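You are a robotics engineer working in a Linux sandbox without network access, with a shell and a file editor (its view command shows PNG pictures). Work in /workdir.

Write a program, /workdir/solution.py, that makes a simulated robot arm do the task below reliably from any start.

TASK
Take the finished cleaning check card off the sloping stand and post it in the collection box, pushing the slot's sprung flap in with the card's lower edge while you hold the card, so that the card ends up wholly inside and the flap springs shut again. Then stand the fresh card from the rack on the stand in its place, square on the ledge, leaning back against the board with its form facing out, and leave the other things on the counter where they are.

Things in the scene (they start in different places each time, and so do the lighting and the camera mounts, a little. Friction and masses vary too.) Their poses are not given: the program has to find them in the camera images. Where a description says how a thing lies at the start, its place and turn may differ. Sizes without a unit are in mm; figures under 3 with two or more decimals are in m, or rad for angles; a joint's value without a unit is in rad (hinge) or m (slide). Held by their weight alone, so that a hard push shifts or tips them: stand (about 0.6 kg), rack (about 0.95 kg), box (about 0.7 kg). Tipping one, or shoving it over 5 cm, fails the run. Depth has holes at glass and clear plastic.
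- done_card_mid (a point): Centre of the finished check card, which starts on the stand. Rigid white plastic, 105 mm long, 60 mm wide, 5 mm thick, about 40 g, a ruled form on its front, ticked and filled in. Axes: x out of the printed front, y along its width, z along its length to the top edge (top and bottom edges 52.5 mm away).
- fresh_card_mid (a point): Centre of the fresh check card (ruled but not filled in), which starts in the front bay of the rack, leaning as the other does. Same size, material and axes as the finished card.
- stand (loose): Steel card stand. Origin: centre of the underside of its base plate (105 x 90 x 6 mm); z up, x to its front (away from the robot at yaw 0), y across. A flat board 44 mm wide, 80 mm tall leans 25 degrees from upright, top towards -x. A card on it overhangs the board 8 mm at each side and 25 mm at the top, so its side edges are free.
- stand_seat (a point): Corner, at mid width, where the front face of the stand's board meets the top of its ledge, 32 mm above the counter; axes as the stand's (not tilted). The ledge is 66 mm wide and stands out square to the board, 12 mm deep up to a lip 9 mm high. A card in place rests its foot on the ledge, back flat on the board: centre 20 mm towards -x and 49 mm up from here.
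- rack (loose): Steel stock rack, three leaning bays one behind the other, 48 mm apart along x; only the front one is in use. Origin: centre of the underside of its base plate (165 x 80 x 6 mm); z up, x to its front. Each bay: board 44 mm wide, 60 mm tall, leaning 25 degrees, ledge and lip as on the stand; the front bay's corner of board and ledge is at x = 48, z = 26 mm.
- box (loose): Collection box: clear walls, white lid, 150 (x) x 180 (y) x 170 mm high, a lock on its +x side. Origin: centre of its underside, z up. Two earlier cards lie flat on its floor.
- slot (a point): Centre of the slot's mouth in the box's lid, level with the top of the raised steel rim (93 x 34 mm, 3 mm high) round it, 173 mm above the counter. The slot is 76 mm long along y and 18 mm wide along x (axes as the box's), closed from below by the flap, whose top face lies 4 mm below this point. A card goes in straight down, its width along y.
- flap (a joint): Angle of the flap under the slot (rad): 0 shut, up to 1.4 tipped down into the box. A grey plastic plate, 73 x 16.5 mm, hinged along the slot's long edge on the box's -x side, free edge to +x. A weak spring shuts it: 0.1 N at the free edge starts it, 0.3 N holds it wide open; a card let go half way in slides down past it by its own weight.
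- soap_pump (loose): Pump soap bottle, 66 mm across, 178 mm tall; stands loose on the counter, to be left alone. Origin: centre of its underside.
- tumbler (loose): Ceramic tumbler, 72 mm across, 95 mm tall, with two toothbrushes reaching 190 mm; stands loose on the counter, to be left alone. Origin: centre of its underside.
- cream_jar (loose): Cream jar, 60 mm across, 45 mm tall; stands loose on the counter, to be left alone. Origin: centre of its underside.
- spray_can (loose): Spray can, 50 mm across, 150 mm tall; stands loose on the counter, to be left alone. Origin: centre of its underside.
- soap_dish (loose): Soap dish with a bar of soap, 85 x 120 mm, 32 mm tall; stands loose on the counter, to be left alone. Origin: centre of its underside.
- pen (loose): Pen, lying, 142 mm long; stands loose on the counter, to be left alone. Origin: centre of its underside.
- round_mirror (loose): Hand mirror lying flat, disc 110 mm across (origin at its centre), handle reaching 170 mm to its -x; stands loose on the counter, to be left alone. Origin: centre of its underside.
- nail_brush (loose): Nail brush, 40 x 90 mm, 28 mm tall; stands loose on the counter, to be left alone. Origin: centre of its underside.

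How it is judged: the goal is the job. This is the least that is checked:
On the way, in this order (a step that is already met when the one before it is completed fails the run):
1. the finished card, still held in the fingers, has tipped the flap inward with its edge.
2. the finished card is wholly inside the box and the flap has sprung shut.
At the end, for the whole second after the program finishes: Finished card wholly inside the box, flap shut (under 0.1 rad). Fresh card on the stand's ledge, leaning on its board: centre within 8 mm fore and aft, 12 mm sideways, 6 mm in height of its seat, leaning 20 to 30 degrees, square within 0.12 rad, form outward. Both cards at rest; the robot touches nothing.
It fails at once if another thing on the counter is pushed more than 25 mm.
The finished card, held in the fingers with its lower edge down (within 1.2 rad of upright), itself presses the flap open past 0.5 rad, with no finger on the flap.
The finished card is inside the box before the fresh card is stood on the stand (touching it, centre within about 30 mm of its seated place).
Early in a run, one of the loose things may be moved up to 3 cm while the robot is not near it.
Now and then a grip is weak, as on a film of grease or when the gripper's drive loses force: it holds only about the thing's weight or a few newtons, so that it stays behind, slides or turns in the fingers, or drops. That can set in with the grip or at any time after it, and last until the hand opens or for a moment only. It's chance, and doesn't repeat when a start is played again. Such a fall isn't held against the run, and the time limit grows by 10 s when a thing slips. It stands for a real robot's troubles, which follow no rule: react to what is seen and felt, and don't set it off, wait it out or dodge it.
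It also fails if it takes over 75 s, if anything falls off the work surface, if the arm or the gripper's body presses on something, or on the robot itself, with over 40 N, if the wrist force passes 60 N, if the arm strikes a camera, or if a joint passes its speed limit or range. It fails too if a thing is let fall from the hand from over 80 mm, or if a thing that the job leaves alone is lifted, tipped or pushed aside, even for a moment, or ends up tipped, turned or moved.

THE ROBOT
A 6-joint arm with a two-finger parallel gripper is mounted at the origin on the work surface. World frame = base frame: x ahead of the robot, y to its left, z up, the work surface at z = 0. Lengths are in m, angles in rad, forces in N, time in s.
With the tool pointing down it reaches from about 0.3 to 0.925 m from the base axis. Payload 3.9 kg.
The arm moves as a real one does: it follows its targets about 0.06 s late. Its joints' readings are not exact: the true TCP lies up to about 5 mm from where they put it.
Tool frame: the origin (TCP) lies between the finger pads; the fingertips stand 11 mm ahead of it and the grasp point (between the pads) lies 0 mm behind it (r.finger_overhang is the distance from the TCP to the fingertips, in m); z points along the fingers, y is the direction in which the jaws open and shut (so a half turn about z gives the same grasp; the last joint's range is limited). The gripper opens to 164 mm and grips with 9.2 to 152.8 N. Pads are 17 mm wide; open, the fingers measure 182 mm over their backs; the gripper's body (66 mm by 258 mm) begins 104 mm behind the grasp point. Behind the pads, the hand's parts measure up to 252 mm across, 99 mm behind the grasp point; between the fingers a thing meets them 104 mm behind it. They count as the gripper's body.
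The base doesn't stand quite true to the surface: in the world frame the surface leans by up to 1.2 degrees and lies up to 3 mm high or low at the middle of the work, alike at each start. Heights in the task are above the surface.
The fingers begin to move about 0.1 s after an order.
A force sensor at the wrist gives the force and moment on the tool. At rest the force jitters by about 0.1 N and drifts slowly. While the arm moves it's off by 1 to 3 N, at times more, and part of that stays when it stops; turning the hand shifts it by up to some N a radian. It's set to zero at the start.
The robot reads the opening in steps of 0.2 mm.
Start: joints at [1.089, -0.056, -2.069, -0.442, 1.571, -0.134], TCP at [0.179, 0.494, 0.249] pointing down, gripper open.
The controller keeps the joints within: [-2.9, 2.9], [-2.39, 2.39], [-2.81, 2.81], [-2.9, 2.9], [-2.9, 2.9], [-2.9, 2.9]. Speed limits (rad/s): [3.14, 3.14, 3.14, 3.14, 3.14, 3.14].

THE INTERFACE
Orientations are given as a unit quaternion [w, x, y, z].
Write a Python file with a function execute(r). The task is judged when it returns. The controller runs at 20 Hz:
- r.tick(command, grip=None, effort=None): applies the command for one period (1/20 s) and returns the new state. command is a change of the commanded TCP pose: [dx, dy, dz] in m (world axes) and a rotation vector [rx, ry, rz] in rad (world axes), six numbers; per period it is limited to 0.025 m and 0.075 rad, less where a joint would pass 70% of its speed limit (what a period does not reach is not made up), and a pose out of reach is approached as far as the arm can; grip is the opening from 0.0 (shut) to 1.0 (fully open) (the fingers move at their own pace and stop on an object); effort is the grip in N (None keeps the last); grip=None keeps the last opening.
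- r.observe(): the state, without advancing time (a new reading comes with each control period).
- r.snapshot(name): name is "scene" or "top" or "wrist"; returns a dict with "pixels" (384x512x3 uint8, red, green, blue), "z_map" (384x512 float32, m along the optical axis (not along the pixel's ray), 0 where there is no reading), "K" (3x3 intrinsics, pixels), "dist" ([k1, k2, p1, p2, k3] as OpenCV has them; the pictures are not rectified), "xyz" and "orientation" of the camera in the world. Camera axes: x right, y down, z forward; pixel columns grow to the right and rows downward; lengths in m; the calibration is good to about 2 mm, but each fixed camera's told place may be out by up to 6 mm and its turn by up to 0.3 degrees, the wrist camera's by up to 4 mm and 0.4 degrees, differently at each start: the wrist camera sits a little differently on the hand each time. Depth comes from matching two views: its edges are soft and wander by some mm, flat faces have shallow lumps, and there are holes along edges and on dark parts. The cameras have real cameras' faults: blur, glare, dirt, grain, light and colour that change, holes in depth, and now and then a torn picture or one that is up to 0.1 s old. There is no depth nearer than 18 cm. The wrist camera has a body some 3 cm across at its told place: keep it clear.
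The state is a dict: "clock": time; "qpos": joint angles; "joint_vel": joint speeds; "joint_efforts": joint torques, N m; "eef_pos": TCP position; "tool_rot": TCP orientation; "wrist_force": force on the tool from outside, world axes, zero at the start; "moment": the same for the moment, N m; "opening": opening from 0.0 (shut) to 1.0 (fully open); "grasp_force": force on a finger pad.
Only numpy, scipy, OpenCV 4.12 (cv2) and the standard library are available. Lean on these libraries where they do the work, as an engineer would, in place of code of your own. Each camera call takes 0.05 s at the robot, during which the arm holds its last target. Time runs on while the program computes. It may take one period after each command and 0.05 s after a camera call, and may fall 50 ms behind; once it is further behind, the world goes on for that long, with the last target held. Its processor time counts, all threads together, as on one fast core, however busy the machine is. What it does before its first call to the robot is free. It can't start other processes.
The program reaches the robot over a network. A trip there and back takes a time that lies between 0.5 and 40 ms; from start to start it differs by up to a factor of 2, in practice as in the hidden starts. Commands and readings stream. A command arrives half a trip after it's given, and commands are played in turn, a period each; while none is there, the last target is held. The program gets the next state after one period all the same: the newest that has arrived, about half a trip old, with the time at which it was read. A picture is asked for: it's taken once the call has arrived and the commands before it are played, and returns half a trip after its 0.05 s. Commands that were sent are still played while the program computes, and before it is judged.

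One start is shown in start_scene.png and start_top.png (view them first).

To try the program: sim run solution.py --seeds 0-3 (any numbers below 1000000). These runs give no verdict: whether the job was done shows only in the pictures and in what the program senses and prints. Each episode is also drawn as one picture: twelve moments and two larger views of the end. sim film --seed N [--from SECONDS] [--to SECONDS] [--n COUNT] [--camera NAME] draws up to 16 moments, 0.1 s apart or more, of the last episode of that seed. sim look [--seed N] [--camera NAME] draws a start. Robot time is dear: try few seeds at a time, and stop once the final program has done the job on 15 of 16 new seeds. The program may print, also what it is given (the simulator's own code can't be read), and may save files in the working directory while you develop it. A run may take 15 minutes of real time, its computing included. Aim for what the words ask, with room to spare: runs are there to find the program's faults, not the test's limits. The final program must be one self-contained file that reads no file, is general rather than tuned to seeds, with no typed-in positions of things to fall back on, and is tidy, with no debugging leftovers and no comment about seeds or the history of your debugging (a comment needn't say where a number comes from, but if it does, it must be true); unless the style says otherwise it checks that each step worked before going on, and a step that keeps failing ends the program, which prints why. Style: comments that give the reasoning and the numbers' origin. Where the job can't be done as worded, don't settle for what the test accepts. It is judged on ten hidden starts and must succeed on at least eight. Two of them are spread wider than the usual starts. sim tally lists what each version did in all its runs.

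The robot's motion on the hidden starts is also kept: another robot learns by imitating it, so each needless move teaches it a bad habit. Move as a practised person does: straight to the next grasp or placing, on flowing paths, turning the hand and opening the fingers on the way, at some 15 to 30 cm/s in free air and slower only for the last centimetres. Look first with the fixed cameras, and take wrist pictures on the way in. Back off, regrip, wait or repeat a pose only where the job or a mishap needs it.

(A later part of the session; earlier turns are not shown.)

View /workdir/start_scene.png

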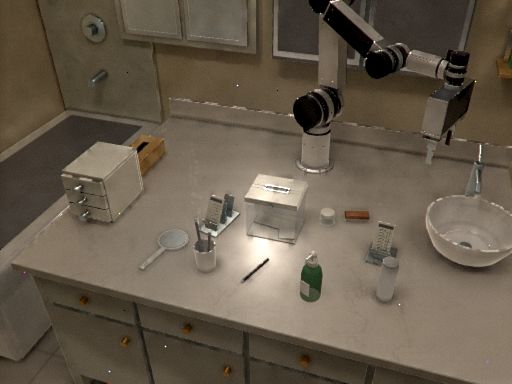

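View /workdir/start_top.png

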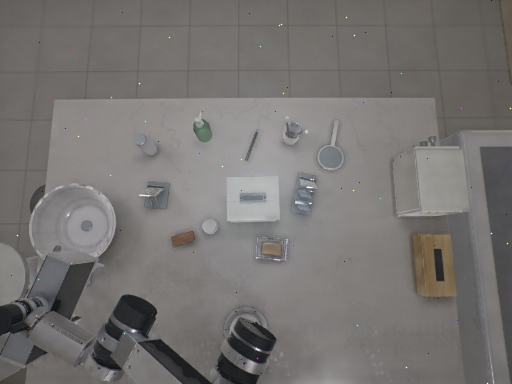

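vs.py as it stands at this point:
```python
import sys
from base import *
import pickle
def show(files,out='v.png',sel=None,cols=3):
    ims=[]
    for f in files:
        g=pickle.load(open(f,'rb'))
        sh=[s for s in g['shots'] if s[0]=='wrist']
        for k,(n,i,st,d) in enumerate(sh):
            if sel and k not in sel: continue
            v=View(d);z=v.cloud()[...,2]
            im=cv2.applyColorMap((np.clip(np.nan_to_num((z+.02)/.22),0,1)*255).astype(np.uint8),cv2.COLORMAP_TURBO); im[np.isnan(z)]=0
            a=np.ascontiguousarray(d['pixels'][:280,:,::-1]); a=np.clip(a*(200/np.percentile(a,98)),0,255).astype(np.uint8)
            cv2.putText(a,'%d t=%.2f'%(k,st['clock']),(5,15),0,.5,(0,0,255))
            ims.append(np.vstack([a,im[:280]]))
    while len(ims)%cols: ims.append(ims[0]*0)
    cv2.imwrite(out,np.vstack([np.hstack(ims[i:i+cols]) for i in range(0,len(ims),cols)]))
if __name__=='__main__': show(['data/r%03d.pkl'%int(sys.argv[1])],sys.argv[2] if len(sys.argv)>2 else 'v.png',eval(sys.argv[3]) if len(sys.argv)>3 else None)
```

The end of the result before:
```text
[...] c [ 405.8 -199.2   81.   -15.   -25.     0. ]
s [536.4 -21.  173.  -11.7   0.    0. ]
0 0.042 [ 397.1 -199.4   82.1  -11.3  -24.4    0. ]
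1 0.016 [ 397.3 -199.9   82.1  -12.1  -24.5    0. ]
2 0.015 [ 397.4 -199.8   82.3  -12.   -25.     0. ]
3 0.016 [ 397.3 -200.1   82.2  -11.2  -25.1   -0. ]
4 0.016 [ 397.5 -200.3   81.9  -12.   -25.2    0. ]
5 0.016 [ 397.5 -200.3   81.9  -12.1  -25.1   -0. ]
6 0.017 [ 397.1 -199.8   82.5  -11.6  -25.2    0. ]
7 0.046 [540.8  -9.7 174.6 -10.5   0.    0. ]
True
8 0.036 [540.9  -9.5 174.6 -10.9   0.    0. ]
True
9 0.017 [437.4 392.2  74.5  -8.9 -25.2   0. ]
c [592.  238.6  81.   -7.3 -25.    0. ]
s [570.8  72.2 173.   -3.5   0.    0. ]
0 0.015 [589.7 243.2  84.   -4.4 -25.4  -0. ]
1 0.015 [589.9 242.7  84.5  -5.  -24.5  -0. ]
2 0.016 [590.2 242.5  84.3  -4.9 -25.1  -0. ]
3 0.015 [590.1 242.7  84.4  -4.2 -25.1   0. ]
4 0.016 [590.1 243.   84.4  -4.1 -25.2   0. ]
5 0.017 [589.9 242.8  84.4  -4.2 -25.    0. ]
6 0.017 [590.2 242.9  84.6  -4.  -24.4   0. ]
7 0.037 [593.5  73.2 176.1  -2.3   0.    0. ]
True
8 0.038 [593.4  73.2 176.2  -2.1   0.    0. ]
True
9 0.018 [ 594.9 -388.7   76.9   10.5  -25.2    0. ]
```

```bash
cd /workdir; cat solution.py rec.py > dev.py; sim run dev.py --seeds 2;  sim run dev.py --seeds 6
```

```text
seed 2: ran (19.57 s, 0.1 s of it while the program computed)
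  peaks (forces smoothed over 0.04 s; joint_speed as a share of its limit): {'wrist_N': 4.61, 'joint_speed': 0.55}
  printed:
    card0 [ 405.8 -199.2   81.   -15.   -25.     0. ]
    card1 [ 400.8 -199.7   81.4  -12.   -25.2    0. ]
    card2 [ 401.1 -199.6   81.   -11.9  -24.8    0. ]
    mount [[-3.4, -0.7, 1.0], [-3.5, -0.9, 2.5], [-3.6, -0.9, 2.2]]
    held0 [ 12.5  -0.3 -49.3  -0.  -14.9   0. ]
    slot0 [536.4 -21.  173.  -11.7   0.    0. ]
    slot1 [543.4  -9.2 172.5 -10.8   0.    0. ]
    held1 [ 12.    0.  -47.3   0.  -15.1   0. ]
    slot2 [543.8  -8.7 172.4 -10.7   0.    0. ]
    held2 [ 11.9   0.  -46.9   0.  -15.    0. ]
    depth 85.6
    ok True
    slot3 [542.6 -14.6 172.  -11.1   0.    0. ]
    shut True
    card0 [444.8 393.9  75.   -5.7 -25.    0. ]
    card1 [440.9 392.6  73.5  -9.8 -25.    0. ]
    card2 [441.  392.9  73.3  -9.1 -24.9   0. ]
    mount [[-3.4, -0.7, 1.0], [-3.5, -0.9, 2.5], [-3.6, -0.9, 2.2], [-3.3, -0.9, 2.6], [-3.6, -1.1, 3.1], [-3.6, -0.9, 3.0]]
    held0 [  8.3   0.9 -29.9  -0.  -15.    0.1]
    stand0 [ 401.1 -199.6   81.   -11.9  -24.8    0. ]
    stand1 [ 399.6 -198.9   81.   -12.6  -25.     0. ]
    held1 [  7.8   0.  -29.    0.  -15.5   0. ]
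    stand2 [ 399.7 -198.7   81.   -12.3  -25.    -0. ]
    held2 [  8.    0.  -29.3   0.  -15.2   0. ]
    ok True
    final [ 399.8 -199.3   80.9  -11.9  -24.8   -0. ]
    rel [ 0.2 -0.4 -0.2  0.7  0.2  0.3]
    rec 2 clock 18.2167
seed 2 drawn, picture: /workdir/pics/film_15_2.png
1 run
seed 6: ran (18.74 s, 0.08 s of it while the program computed)
  peaks (forces smoothed over 0.04 s; joint_speed as a share of its limit): {'wrist_N': 5.75, 'joint_speed': 0.48}
  printed:
    card0 [592.  238.6  81.   -7.3 -25.    0. ]
    card1 [592.5 244.5  80.6  -3.2 -25.2  -0. ]
    card2 [592.3 244.4  81.   -3.8 -24.5   0. ]
    mount [[-1.3, -1.2, 4.6], [-1.1, -1.6, 3.8], [-1.1, -1.6, 3.7]]
    held0 [ 12.7  -0.4 -49.   -0.  -14.9   0. ]
    slot0 [570.8  72.2 173.   -3.5   0.    0. ]
    slot1 [593.9  75.1 172.5  -2.    0.    0. ]
    held1 [ 12.    0.  -46.3   0.  -15.2   0. ]
    slot2 [594.1  74.8 172.5  -2.5   0.    0. ]
    held2 [ 12.2   0.  -46.5   0.  -15.2   0. ]
    depth 85.2
    ok True
    slot3 [594.2  74.2 172.5  -2.6   0.    0. ]
    shut True
    card0 [ 592.2 -393.9   75.     6.1  -25.     0. ]
    card1 [ 596.7 -386.2   73.8   11.   -25.4    0. ]
    card2 [ 596.6 -386.6   73.8   11.1  -24.4    0. ]
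    mount [[-1.3, -1.2, 4.6], [-1.1, -1.6, 3.8], [-1.1, -1.6, 3.7], [-1.2, -1.6, 4.0], [-1.2, -1.4, 3.9]]
    held0 [  8.1  -0.  -29.9  -0.  -15.    0. ]
    stand0 [592.3 244.4  81.   -3.8 -24.5   0. ]
    stand1 [591.6 242.7  81.   -2.4 -25.   -0. ]
    held1 [  7.8   0.  -27.6   0.  -15.4   0. ]
    stand2 [591.3 241.9  81.   -2.6 -25.    0. ]
    held2 [  7.8   0.  -27.4   0.  -15.3   0. ]
    ok False
    final [594.  242.9  81.1  -2.1 -24.7   0. ]
    rel [ 2.2  0.4 -1.   0.3  0.3  0.2]
    rec 3 clock 17.3833
seed 6 drawn, picture: /workdir/pics/film_16_6.png
1 run
```

View /workdir/pics/film_16_6.png

```bash
cd /workdir; python3 - <<'E'
import re
s=open('vs.py').read().replace("cols=3","cols=4");open('vs.py','w').write(s)
E
python3 vs.py 3 v.png; cat > lg.py <<'E'
exec(open('solution.py').read())
import pickle,sys
np.set_printoptions(precision=1,suppress=True,linewidth=200)
g=pickle.load(open('data/r%03d.pkl'%int(sys.argv[1]),'rb'));L=g['log'];sh=[s[1] for s in g['shots']]
for i,(c,gr,e,s) in enumerate(L):
    if float(sys.argv[2])<=s['clock']<=float(sys.argv[3]):
        print(i,'%.2f'%s['clock'],'S' if i in sh else ' ',s['eef_pos']*1e3,'v',c[:3]*2e4,'F',s['wrist_force'],'w %.1f g %.1f'%(s['opening']*164,s['grasp_force']))
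E
python3 lg.py 3 14.6 17; python3 lg.py 3 3 4.8;python3 lg.py 3 7 9
```

View /workdir/v.png

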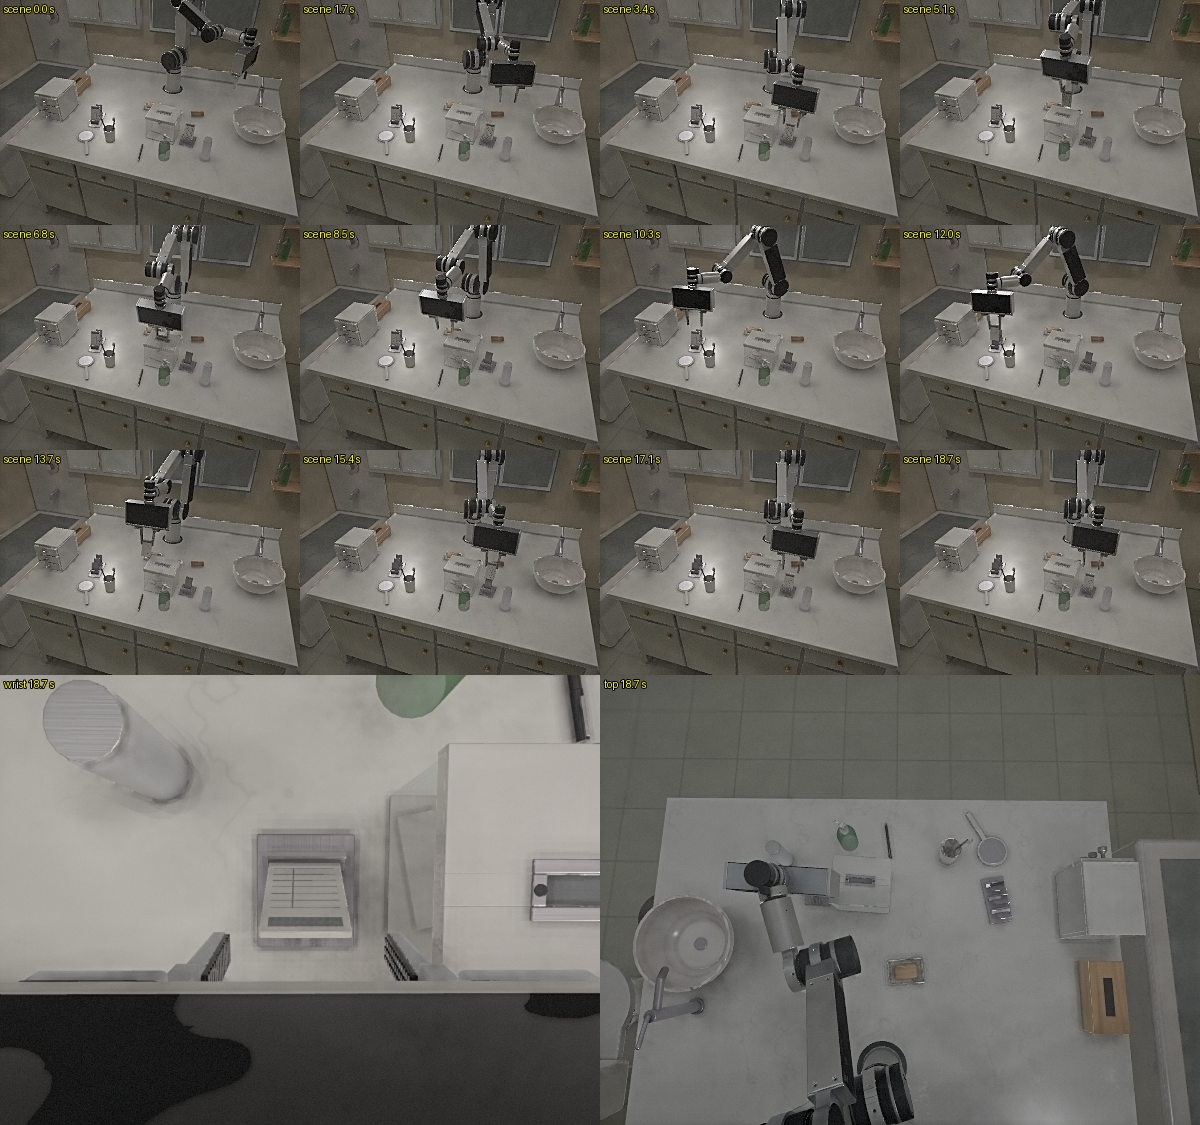

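```text
278 14.62   [554.3 212.6 278.3] v [ -10.2  212.6 -123.4] F [0.5 0.6 1. ] w 59.6 g 25.0
279 14.67   [554.  223.8 273.1] v [  -5.6  166.1 -155.7] F [0.2 0.2 0.6] w 59.6 g 25.0
280 14.72   [554.2 233.1 266.7] v [   1.8  113.1 -171.2] F [1.1 1.8 1.7] w 59.6 g 25.0
281 14.77   [554.3 239.8 258.7] v [  10.8   63.9 -168.1] F [-0.7  2.   0. ] w 59.6 g 25.0
282 14.82   [554.6 243.9 250.1] v [  19.3   27.5 -152.4] F [-0.8  1.2 -0.6] w 59.6 g 25.0
283 14.93 S [555.  246.1 237.9] v [  25.3    7.  -134. ] F [-1.6 -0.9  0.7] w 59.6 g 25.0
284 14.97   [556.7 246.6 234.4] v [  27.8   -0.9 -121.7] F [-0.2 -0.6  2.3] w 59.6 g 25.0
285 15.03   [558.  246.9 228.8] v [  27.1   -2.8 -117.9] F [-1.  -0.8  1.4] w 59.6 g 25.0
286 15.07   [559.1 246.9 222.5] v [  25.    -3.5 -117.9] F [ 0.4 -0.9  0.1] w 59.6 g 25.0
287 15.12   [560.3 246.8 216.4] v [  22.9   -4.2 -117.9] F [ 0.9  0.2 -0.1] w 59.6 g 25.0
288 15.18   [561.5 246.6 210.5] v [  21.3   -4.7 -117.9] F [ 0.3 -0.4 -0.4] w 59.6 g 25.0
289 15.22   [562.6 246.4 204.6] v [  20.5   -5.  -117.9] F [ 0.9 -0.  -0.1] w 59.6 g 25.0
290 15.28   [563.6 246.2 198.7] v [  20.2   -5.1 -117.9] F [-0.  -0.8 -0.4] w 59.6 g 25.0
291 15.32   [564.7 245.9 192.8] v [  20.2   -5.1 -117.9] F [-0.1 -0.4 -0.2] w 59.6 g 25.0
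292 15.38   [565.7 245.6 186.9] v [  20.2   -5.1 -117.9] F [ 0.6  0.2 -0.2] w 59.6 g 25.0
293 15.43   [566.8 245.4 181. ] v [  20.2   -5.1 -117.9] F [ 0.7 -0.1 -0.2] w 59.6 g 25.0
294 15.47   [567.8 245.1 175.1] v [  20.2   -5.1 -117.9] F [-0.9 -0.6 -0.4] w 59.6 g 25.0
295 15.58 S [568.7 244.4 166.1] v [  20.4   -5.  -116.7] F [-1.1 -0.5  0.6] w 59.6 g 25.0
296 15.63   [570.  244.5 162.9] v [  20.9   -4.6 -112.7] F [ 0.8 -0.3  1.9] w 59.6 g 25.0
297 15.68   [571.1 244.2 157.7] v [  22.    -3.9 -105.5] F [ 1.1 -0.2  0.3] w 59.6 g 25.0
298 15.73   [571.9 243.9 152. ] v [ 23.3  -3.1 -96.1] F [ 0.2 -0.1 -0.3] w 59.6 g 25.0
299 15.78   [572.9 243.7 146.8] v [ 24.6  -2.2 -86.7] F [ 0.1 -1.6 -0.8] w 59.6 g 25.0
300 15.83   [574.  243.5 142.1] v [ 25.6  -1.5 -79.5] F [ 0.2 -1.6 -0.7] w 59.6 g 25.0
301 15.88   [575.2 243.4 137.7] v [ 26.2  -1.2 -75.5] F [ 0.4 -0.8 -0.7] w 59.6 g 25.0
302 15.93   [576.4 243.3 133.7] v [ 26.   -1.1 -73.6] F [-0.4 -0.9 -0.2] w 59.6 g 25.0
303 15.98   [577.6 243.2 129.7] v [ 24.7  -1.  -71.1] F [ 0.8 -0.5 -0.3] w 59.6 g 25.0
304 16.03   [578.6 243.  125.8] v [ 22.4  -0.9 -66.4] F [-0.1 -0.7  0.4] w 59.6 g 25.0
305 16.08   [579.5 242.9 122.1] v [ 19.5  -0.8 -60.4] F [ 0.  -0.5  0.3] w 59.6 g 25.0
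306 16.13   [580.3 242.8 118.8] v [ 16.2  -0.6 -53.1] F [-0.3 -0.9  0.4] w 59.6 g 25.0
307 16.18   [581.1 242.7 116. ] v [ 12.7  -0.5 -44.2] F [ 0.8 -1.3 -0.3] w 59.6 g 25.0
308 16.23   [581.9 242.7 113.7] v [  9.4  -0.4 -33.9] F [ 0.8 -1.1  0.3] w 59.6 g 25.0
309 16.28   [582.5 242.6 111.9] v [  6.3  -0.2 -23.2] F [ 0.9 -1.3 -0.6] w 59.6 g 25.0
310 16.33   [583.2 242.8 111.1] v [  3.6  -0.1 -13.2] F [-0.6 -0.4  4.6] w 59.6 g 25.0
311 16.38   [583.7 242.9 110.8] v [-6.5 -0.3 23.6] F [-0.2 -0.7  5.6] w 59.6 g 25.0
312 16.43   [583.7 242.9 110.9] v [0. 0. 0.] F [ 1.7 -0.8  0.7] w 59.6 g 25.0
313 16.48   [583.6 242.9 110.8] v [0. 0. 0.] F [ 0.3 -0.6  0.5] w 62.0 g 0.0
314 16.53   [583.4 242.9 110.7] v [0. 0. 0.] F [ 0.2 -0.9  0.5] w 67.8 g 0.0
315 16.58   [583.3 242.8 110.6] v [0. 0. 0.] F [ 0.1 -0.4  0.2] w 74.6 g 0.0
316 16.63   [583.3 242.8 110.7] v [-0.6  0.   4.8] F [ 0.4 -0.7  0. ] w 80.6 g 0.0
317 16.68   [583.2 242.8 111. ] v [-2.6  0.1 21.9] F [ 0.4 -0.6 -0.2] w 82.8 g 0.0
318 16.73   [582.8 242.7 111.7] v [-6.4  0.2 53. ] F [ 1.  -0.9 -1.1] w 83.6 g 0.0
319 16.78   [582.1 242.5 113.5] v [-11.2   0.3  93.1] F [ 0.5 -1.1 -2.3] w 83.8 g 0.0
320 16.83   [581.5 242.3 117.4] v [-16.1   0.5 133.2] F [ 0.3 -0.2 -2.1] w 83.9 g 0.0
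321 16.88   [580.9 242.1 123.4] v [-19.8   0.6 164.2] F [ 0.6 -0.4 -1.1] w 83.9 g 0.0
322 16.93   [580.2 242.  131.2] v [-21.9   0.7 181.3] F [ 0.4 -0.7  0.1] w 83.9 g 0.0
323 16.98   [579.4 242.1 140.2] v [-22.5   0.7 186.1] F [-0.2 -1.3 -0.5] w 83.9 g 0.0
52 3.02   [568.5 246.1 144. ] v [ 26.3   0.1 -79. ] F [-0.2 -0.4 -0.3] w 83.9 g 0.0
53 3.08   [569.4 246.  139.4] v [ 24.6  -0.6 -68.2] F [ 0.7 -0.3  0.4] w 83.9 g 0.0
54 3.12   [570.  245.7 135.2] v [ 20.1  -0.6 -54.4] F [ 0.1 -0.6 -0.1] w 83.9 g 0.0
55 3.17   [571.  245.6 132.1] v [ 14.1  -0.4 -38. ] F [ 0.7 -0.1 -0.4] w 83.9 g 0.0
56 3.23   [571.9 245.6 130. ] v [  8.   -0.3 -21.6] F [ 1.1 -0.4 -0.1] w 83.9 g 0.0
57 3.27   [572.6 245.7 128.8] v [ 3.3 -0.1 -9. ] F [ 0.5 -1.  -0.5] w 83.9 g 0.0
58 3.33   [573.  245.7 128.3] v [ 0.7 -0.  -2. ] F [ 0.7 -0.7 -0.2] w 83.9 g 0.0
59 3.38   [573.2 245.8 128.3] v [0. 0. 0.] F [ 0.3 -1.1  0. ] w 81.6 g 0.0
60 3.42   [573.3 245.8 128.4] v [0. 0. 0.] F [ 0.5 -0.9  0.2] w 76.0 g 0.0
61 3.48   [573.4 245.9 128.5] v [0. 0. 0.] F [ 0.4 -1.   0.6] w 69.0 g 0.0
62 3.52   [573.4 245.9 128.5] v [0. 0. 0.] F [ 0.4 -1.1 -0. ] w 61.9 g 0.0
63 3.58   [573.5 245.9 128.5] v [0. 0. 0.] F [ 0.5 -0.9 -0.1] w 59.5 g 25.0
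64 3.62   [573.5 245.9 128.5] v [0. 0. 0.] F [ 0.1 -1.1 -0. ] w 59.5 g 25.0
65 3.67   [573.5 245.9 128.5] v [-1.1  0.1  3.3] F [ 0.4 -1.1 -0.4] w 59.5 g 25.0
66 3.73   [573.5 245.9 128.5] v [-4.9  0.3 15. ] F [ 0.7 -1.1 -0.3] w 59.5 g 25.0
67 3.77   [573.3 245.8 128.9] v [-11.7   0.8  36.3] F [ 1.1 -1.2 -1.2] w 59.5 g 25.0
68 3.83   [572.7 245.6 130.2] v [-18.5   1.2  67.7] F [ 0.7 -1.  -1.9] w 59.5 g 25.0
69 3.88   [571.8 245.4 132.9] v [-20.    1.2 109.3] F [ 0.1 -0.8 -2.5] w 59.5 g 25.0
70 3.92   [570.8 245.2 137.6] v [-13.5   0.7 156.1] F [ 0.3 -0.8 -3.7] w 59.5 g 25.0
71 3.98   [569.9 245.5 144.5] v [  0.1  -0.3 200.8] F [-0.6  0.3 -2.9] w 59.5 g 25.0
72 4.03   [569.6 245.9 153.7] v [ 16.4  -1.4 237. ] F [-1.4 -0.8 -2.6] w 59.5 g 25.0
73 4.08   [570.2 246.1 164.9] v [ 30.   -2.4 262.1] F [-2.1 -1.  -1.7] w 59.5 g 25.0
74 4.12   [571.6 246.1 177.7] v [ 37.5  -3.2 275.7] F [-1.2 -1.1 -2.6] w 59.5 g 25.0
75 4.17   [573.5 246.1 191.5] v [ 39.5  -4.9 278.9] F [ 0.4  0.7 -0.9] w 59.5 g 25.0
76 4.22   [575.6 245.9 205.7] v [ 38.6 -10.1 277.7] F [ 1.  -0.7  0.6] w 59.5 g 25.0
77 4.28   [577.7 245.5 219.8] v [ 36.5 -21.6 275.2] F [ 1.1  1.  -0.1] w 59.5 g 25.0
78 4.33   [579.6 244.6 233.7] v [ 32.6 -41.4 269.8] F [0.1 0.9 0.9] w 59.5 g 25.0
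79 4.38   [581.3 242.8 247.3] v [ 26.9 -70.  259.5] F [1.2 2.4 0.1] w 59.5 g 25.0
80 4.42   [582.7 239.8 260.5] v [  19.7 -105.4  242.2] F [-0.3  2.5  0.5] w 59.5 g 25.0
81 4.47   [583.8 235.2 272.9] v [  11.8 -143.4  217. ] F [0.7 0.7 0.2] w 59.5 g 25.0
82 4.53   [584.6 228.6 284.3] v [   4.1 -179.5  185.1] F [-0.4  0.5  1.3] w 59.5 g 25.0
83 4.58   [585.  220.3 294.1] v [  -2.4 -209.8  149.4] F [0.  0.1 1.8] w 59.5 g 25.0
84 4.62   [585.  210.3 302.3] v [  -7.3 -232.4  114.4] F [0.3 0.8 1.8] w 59.5 g 25.0
85 4.67   [584.8 199.  308.6] v [ -10.6 -247.1   84.4] F [0.2 0.2 2.2] w 59.5 g 25.0
86 4.72   [584.3 186.9 313.3] v [ -12.5 -255.4   62.3] F [0.7 0.7 1. ] w 59.5 g 25.0
87 4.78   [583.5 174.2 317.1] v [ -13.4 -259.4   48.4] F [ 1.  -0.2  1.1] w 59.5 g 25.0
130 7.04   [599.2  74.4 190.6] v [ -0.3   0.  -20. ] F [-0.3 -0.6 -0.7] w 59.5 g 25.0
131 7.09   [599.2  74.4 189.5] v [ -0.2   0.  -11.4] F [-0.2 -0.6 -0.7] w 59.5 g 25.0
132 7.14   [599.3  74.4 188.9] v [-0.1  0.  -4.7] F [ 0.3 -0.9 -0.6] w 59.5 g 25.0
133 7.19   [599.3  74.4 188.6] v [-0.  0. -1.] F [ 0.2 -0.9 -0.4] w 59.5 g 25.0
134 7.24   [599.4  74.3 188.6] v [0. 0. 0.] F [-0.1 -0.8 -0.4] w 59.5 g 25.0
135 7.29   [599.4  74.3 188.6] v [0. 0. 0.] F [ 0.2 -0.8 -0.1] w 59.5 g 25.0
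136 7.34   [599.4  74.3 188.6] v [0. 0. 0.] F [ 0.2 -1.  -0.3] w 59.5 g 25.0
137 7.39   [599.4  74.3 188.6] v [0. 0. 0.] F [-0.1 -0.7  0.3] w 61.9 g 0.0
138 7.44   [599.4  74.3 188.6] v [0. 0. 0.] F [-0.  -1.   0.4] w 67.5 g 0.0
139 7.49   [599.4  74.3 188.6] v [0. 0. 0.] F [ 0.  -0.8  0.1] w 74.4 g 0.0
140 7.54   [599.4  74.3 188.6] v [ 0. -0.  3.] F [ 0.1 -0.9  0.2] w 80.4 g 0.0
141 7.59   [599.4  74.3 188.6] v [ 0.2 -0.  13.7] F [-0.2 -1.   0.4] w 82.8 g 0.0
142 7.64   [599.2  74.3 188.5] v [ 0.5 -0.1 33.2] F [ 0.5 -0.9 -0.6] w 83.6 g 0.0
143 7.69   [598.5  74.3 189. ] v [ 0.8 -0.1 58.3] F [-0.  -0.2 -1.8] w 83.8 g 0.0
144 7.74   [598.3  74.3 191.2] v [ 1.2 -0.2 83.5] F [ 0.3 -0.6 -1.8] w 83.9 g 0.0
145 7.79   [598.5  74.3 195.2] v [  1.5  -0.2 102.9] F [ 0.1 -0.9 -0.9] w 83.9 g 0.0
146 7.90 S [599.7  74.3 203.4] v [  0.9  -7.2 110.5] F [ 0.9 -0.7 -0.6] w 83.9 g 0.0
147 7.95   [599.1  74.  206.6] v [ -1.6 -32.  102.5] F [-0.1 -0.2 -1.7] w 83.9 g 0.0
148 8.00   [599.   72.9 211.5] v [ -6.3 -76.9  82.4] F [ 0.8  0.6 -0.8] w 83.9 g 0.0
149 8.05   [599.2  70.  216.3] v [ -12.3 -135.1   56.5] F [0.9 1.8 0.4] w 83.9 g 0.0
150 8.10   [599.2  64.2 220.4] v [ -18.3 -193.2   30.6] F [0.3 1.1 1.5] w 83.9 g 0.0
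151 8.15   [598.7  55.3 222.8] v [ -22.9 -238.2   10.5] F [0.3 1.9 2.1] w 83.9 g 0.0
152 8.20   [597.6  44.1 223.8] v [ -25.5 -262.9   -0.6] F [0.2 0.6 0.9] w 83.9 g 0.0
153 8.25   [596.3  31.3 223.9] v [ -26.2 -270.    -3.7] F [ 1.4  0.6 -2. ] w 83.9 g 0.0
154 8.30   [595.   17.8 223.7] v [ -26.2 -270.    -3.8] F [-0.4 -1.1 -1.3] w 83.9 g 0.0
155 8.35   [593.6   4.2 223.5] v [ -26.2 -270.    -3.8] F [ 0.2 -1.5  1. ] w 83.9 g 0.0
156 8.40   [592.2  -9.4 223.3] v [ -26.2 -270.    -3.8] F [-0.1  0.1 -0.5] w 83.9 g 0.0
157 8.45   [590.9 -23.  223.1] v [ -26.2 -270.1   -3.9] F [-0.3  0.1  0. ] w 83.9 g 0.0
158 8.50   [589.6 -36.5 222.9] v [ -26.2 -270.1   -3.9] F [-0.3  0.  -0. ] w 83.9 g 0.0
159 8.55   [588.3 -50.1 222.7] v [ -26.2 -270.1   -3.9] F [-0.3 -0.5  1.2] w 83.9 g 0.0
160 8.60   [587.  -63.6 222.5] v [ -26.2 -270.1   -4. ] F [-0.8 -0.1  0.2] w 83.9 g 0.0
161 8.65   [585.6 -77.1 222.3] v [ -26.2 -270.2   -4. ] F [ 0.6 -0.7  1.3] w 83.9 g 0.0
162 8.70   [584.3 -90.6 222.1] v [ -26.3 -270.2   -4. ] F [ 0.3 -0.8  1.9] w 83.9 g 0.0
163 8.75   [ 583.  -104.2  221.9] v [ -26.3 -270.2   -4.1] F [-0.3 -0.4  0.9] w 83.9 g 0.0
164 8.80   [ 581.6 -118.   221.7] v [ -26.3 -270.2   -4.1] F [ 0.6 -0.7 -0.6] w 83.9 g 0.0
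165 8.85   [ 580.2 -131.6  221.5] v [ -26.3 -270.2   -4.1] F [-0.5 -1.   1. ] w 83.9 g 0.0
166 8.90   [ 578.9 -145.1  221.3] v [ -26.3 -270.3   -4.2] F [-0.4 -0.7  0.1] w 83.9 g 0.0
167 8.95   [ 577.5 -158.7  221.1] v [ -26.3 -270.3   -4.2] F [-1.2  0.5  0.4] w 83.9 g 0.0
168 9.00   [ 576.2 -172.2  221. ] v [ -26.3 -270.3   -4.2] F [0.8 0.2 0.8] w 83.9 g 0.0
```

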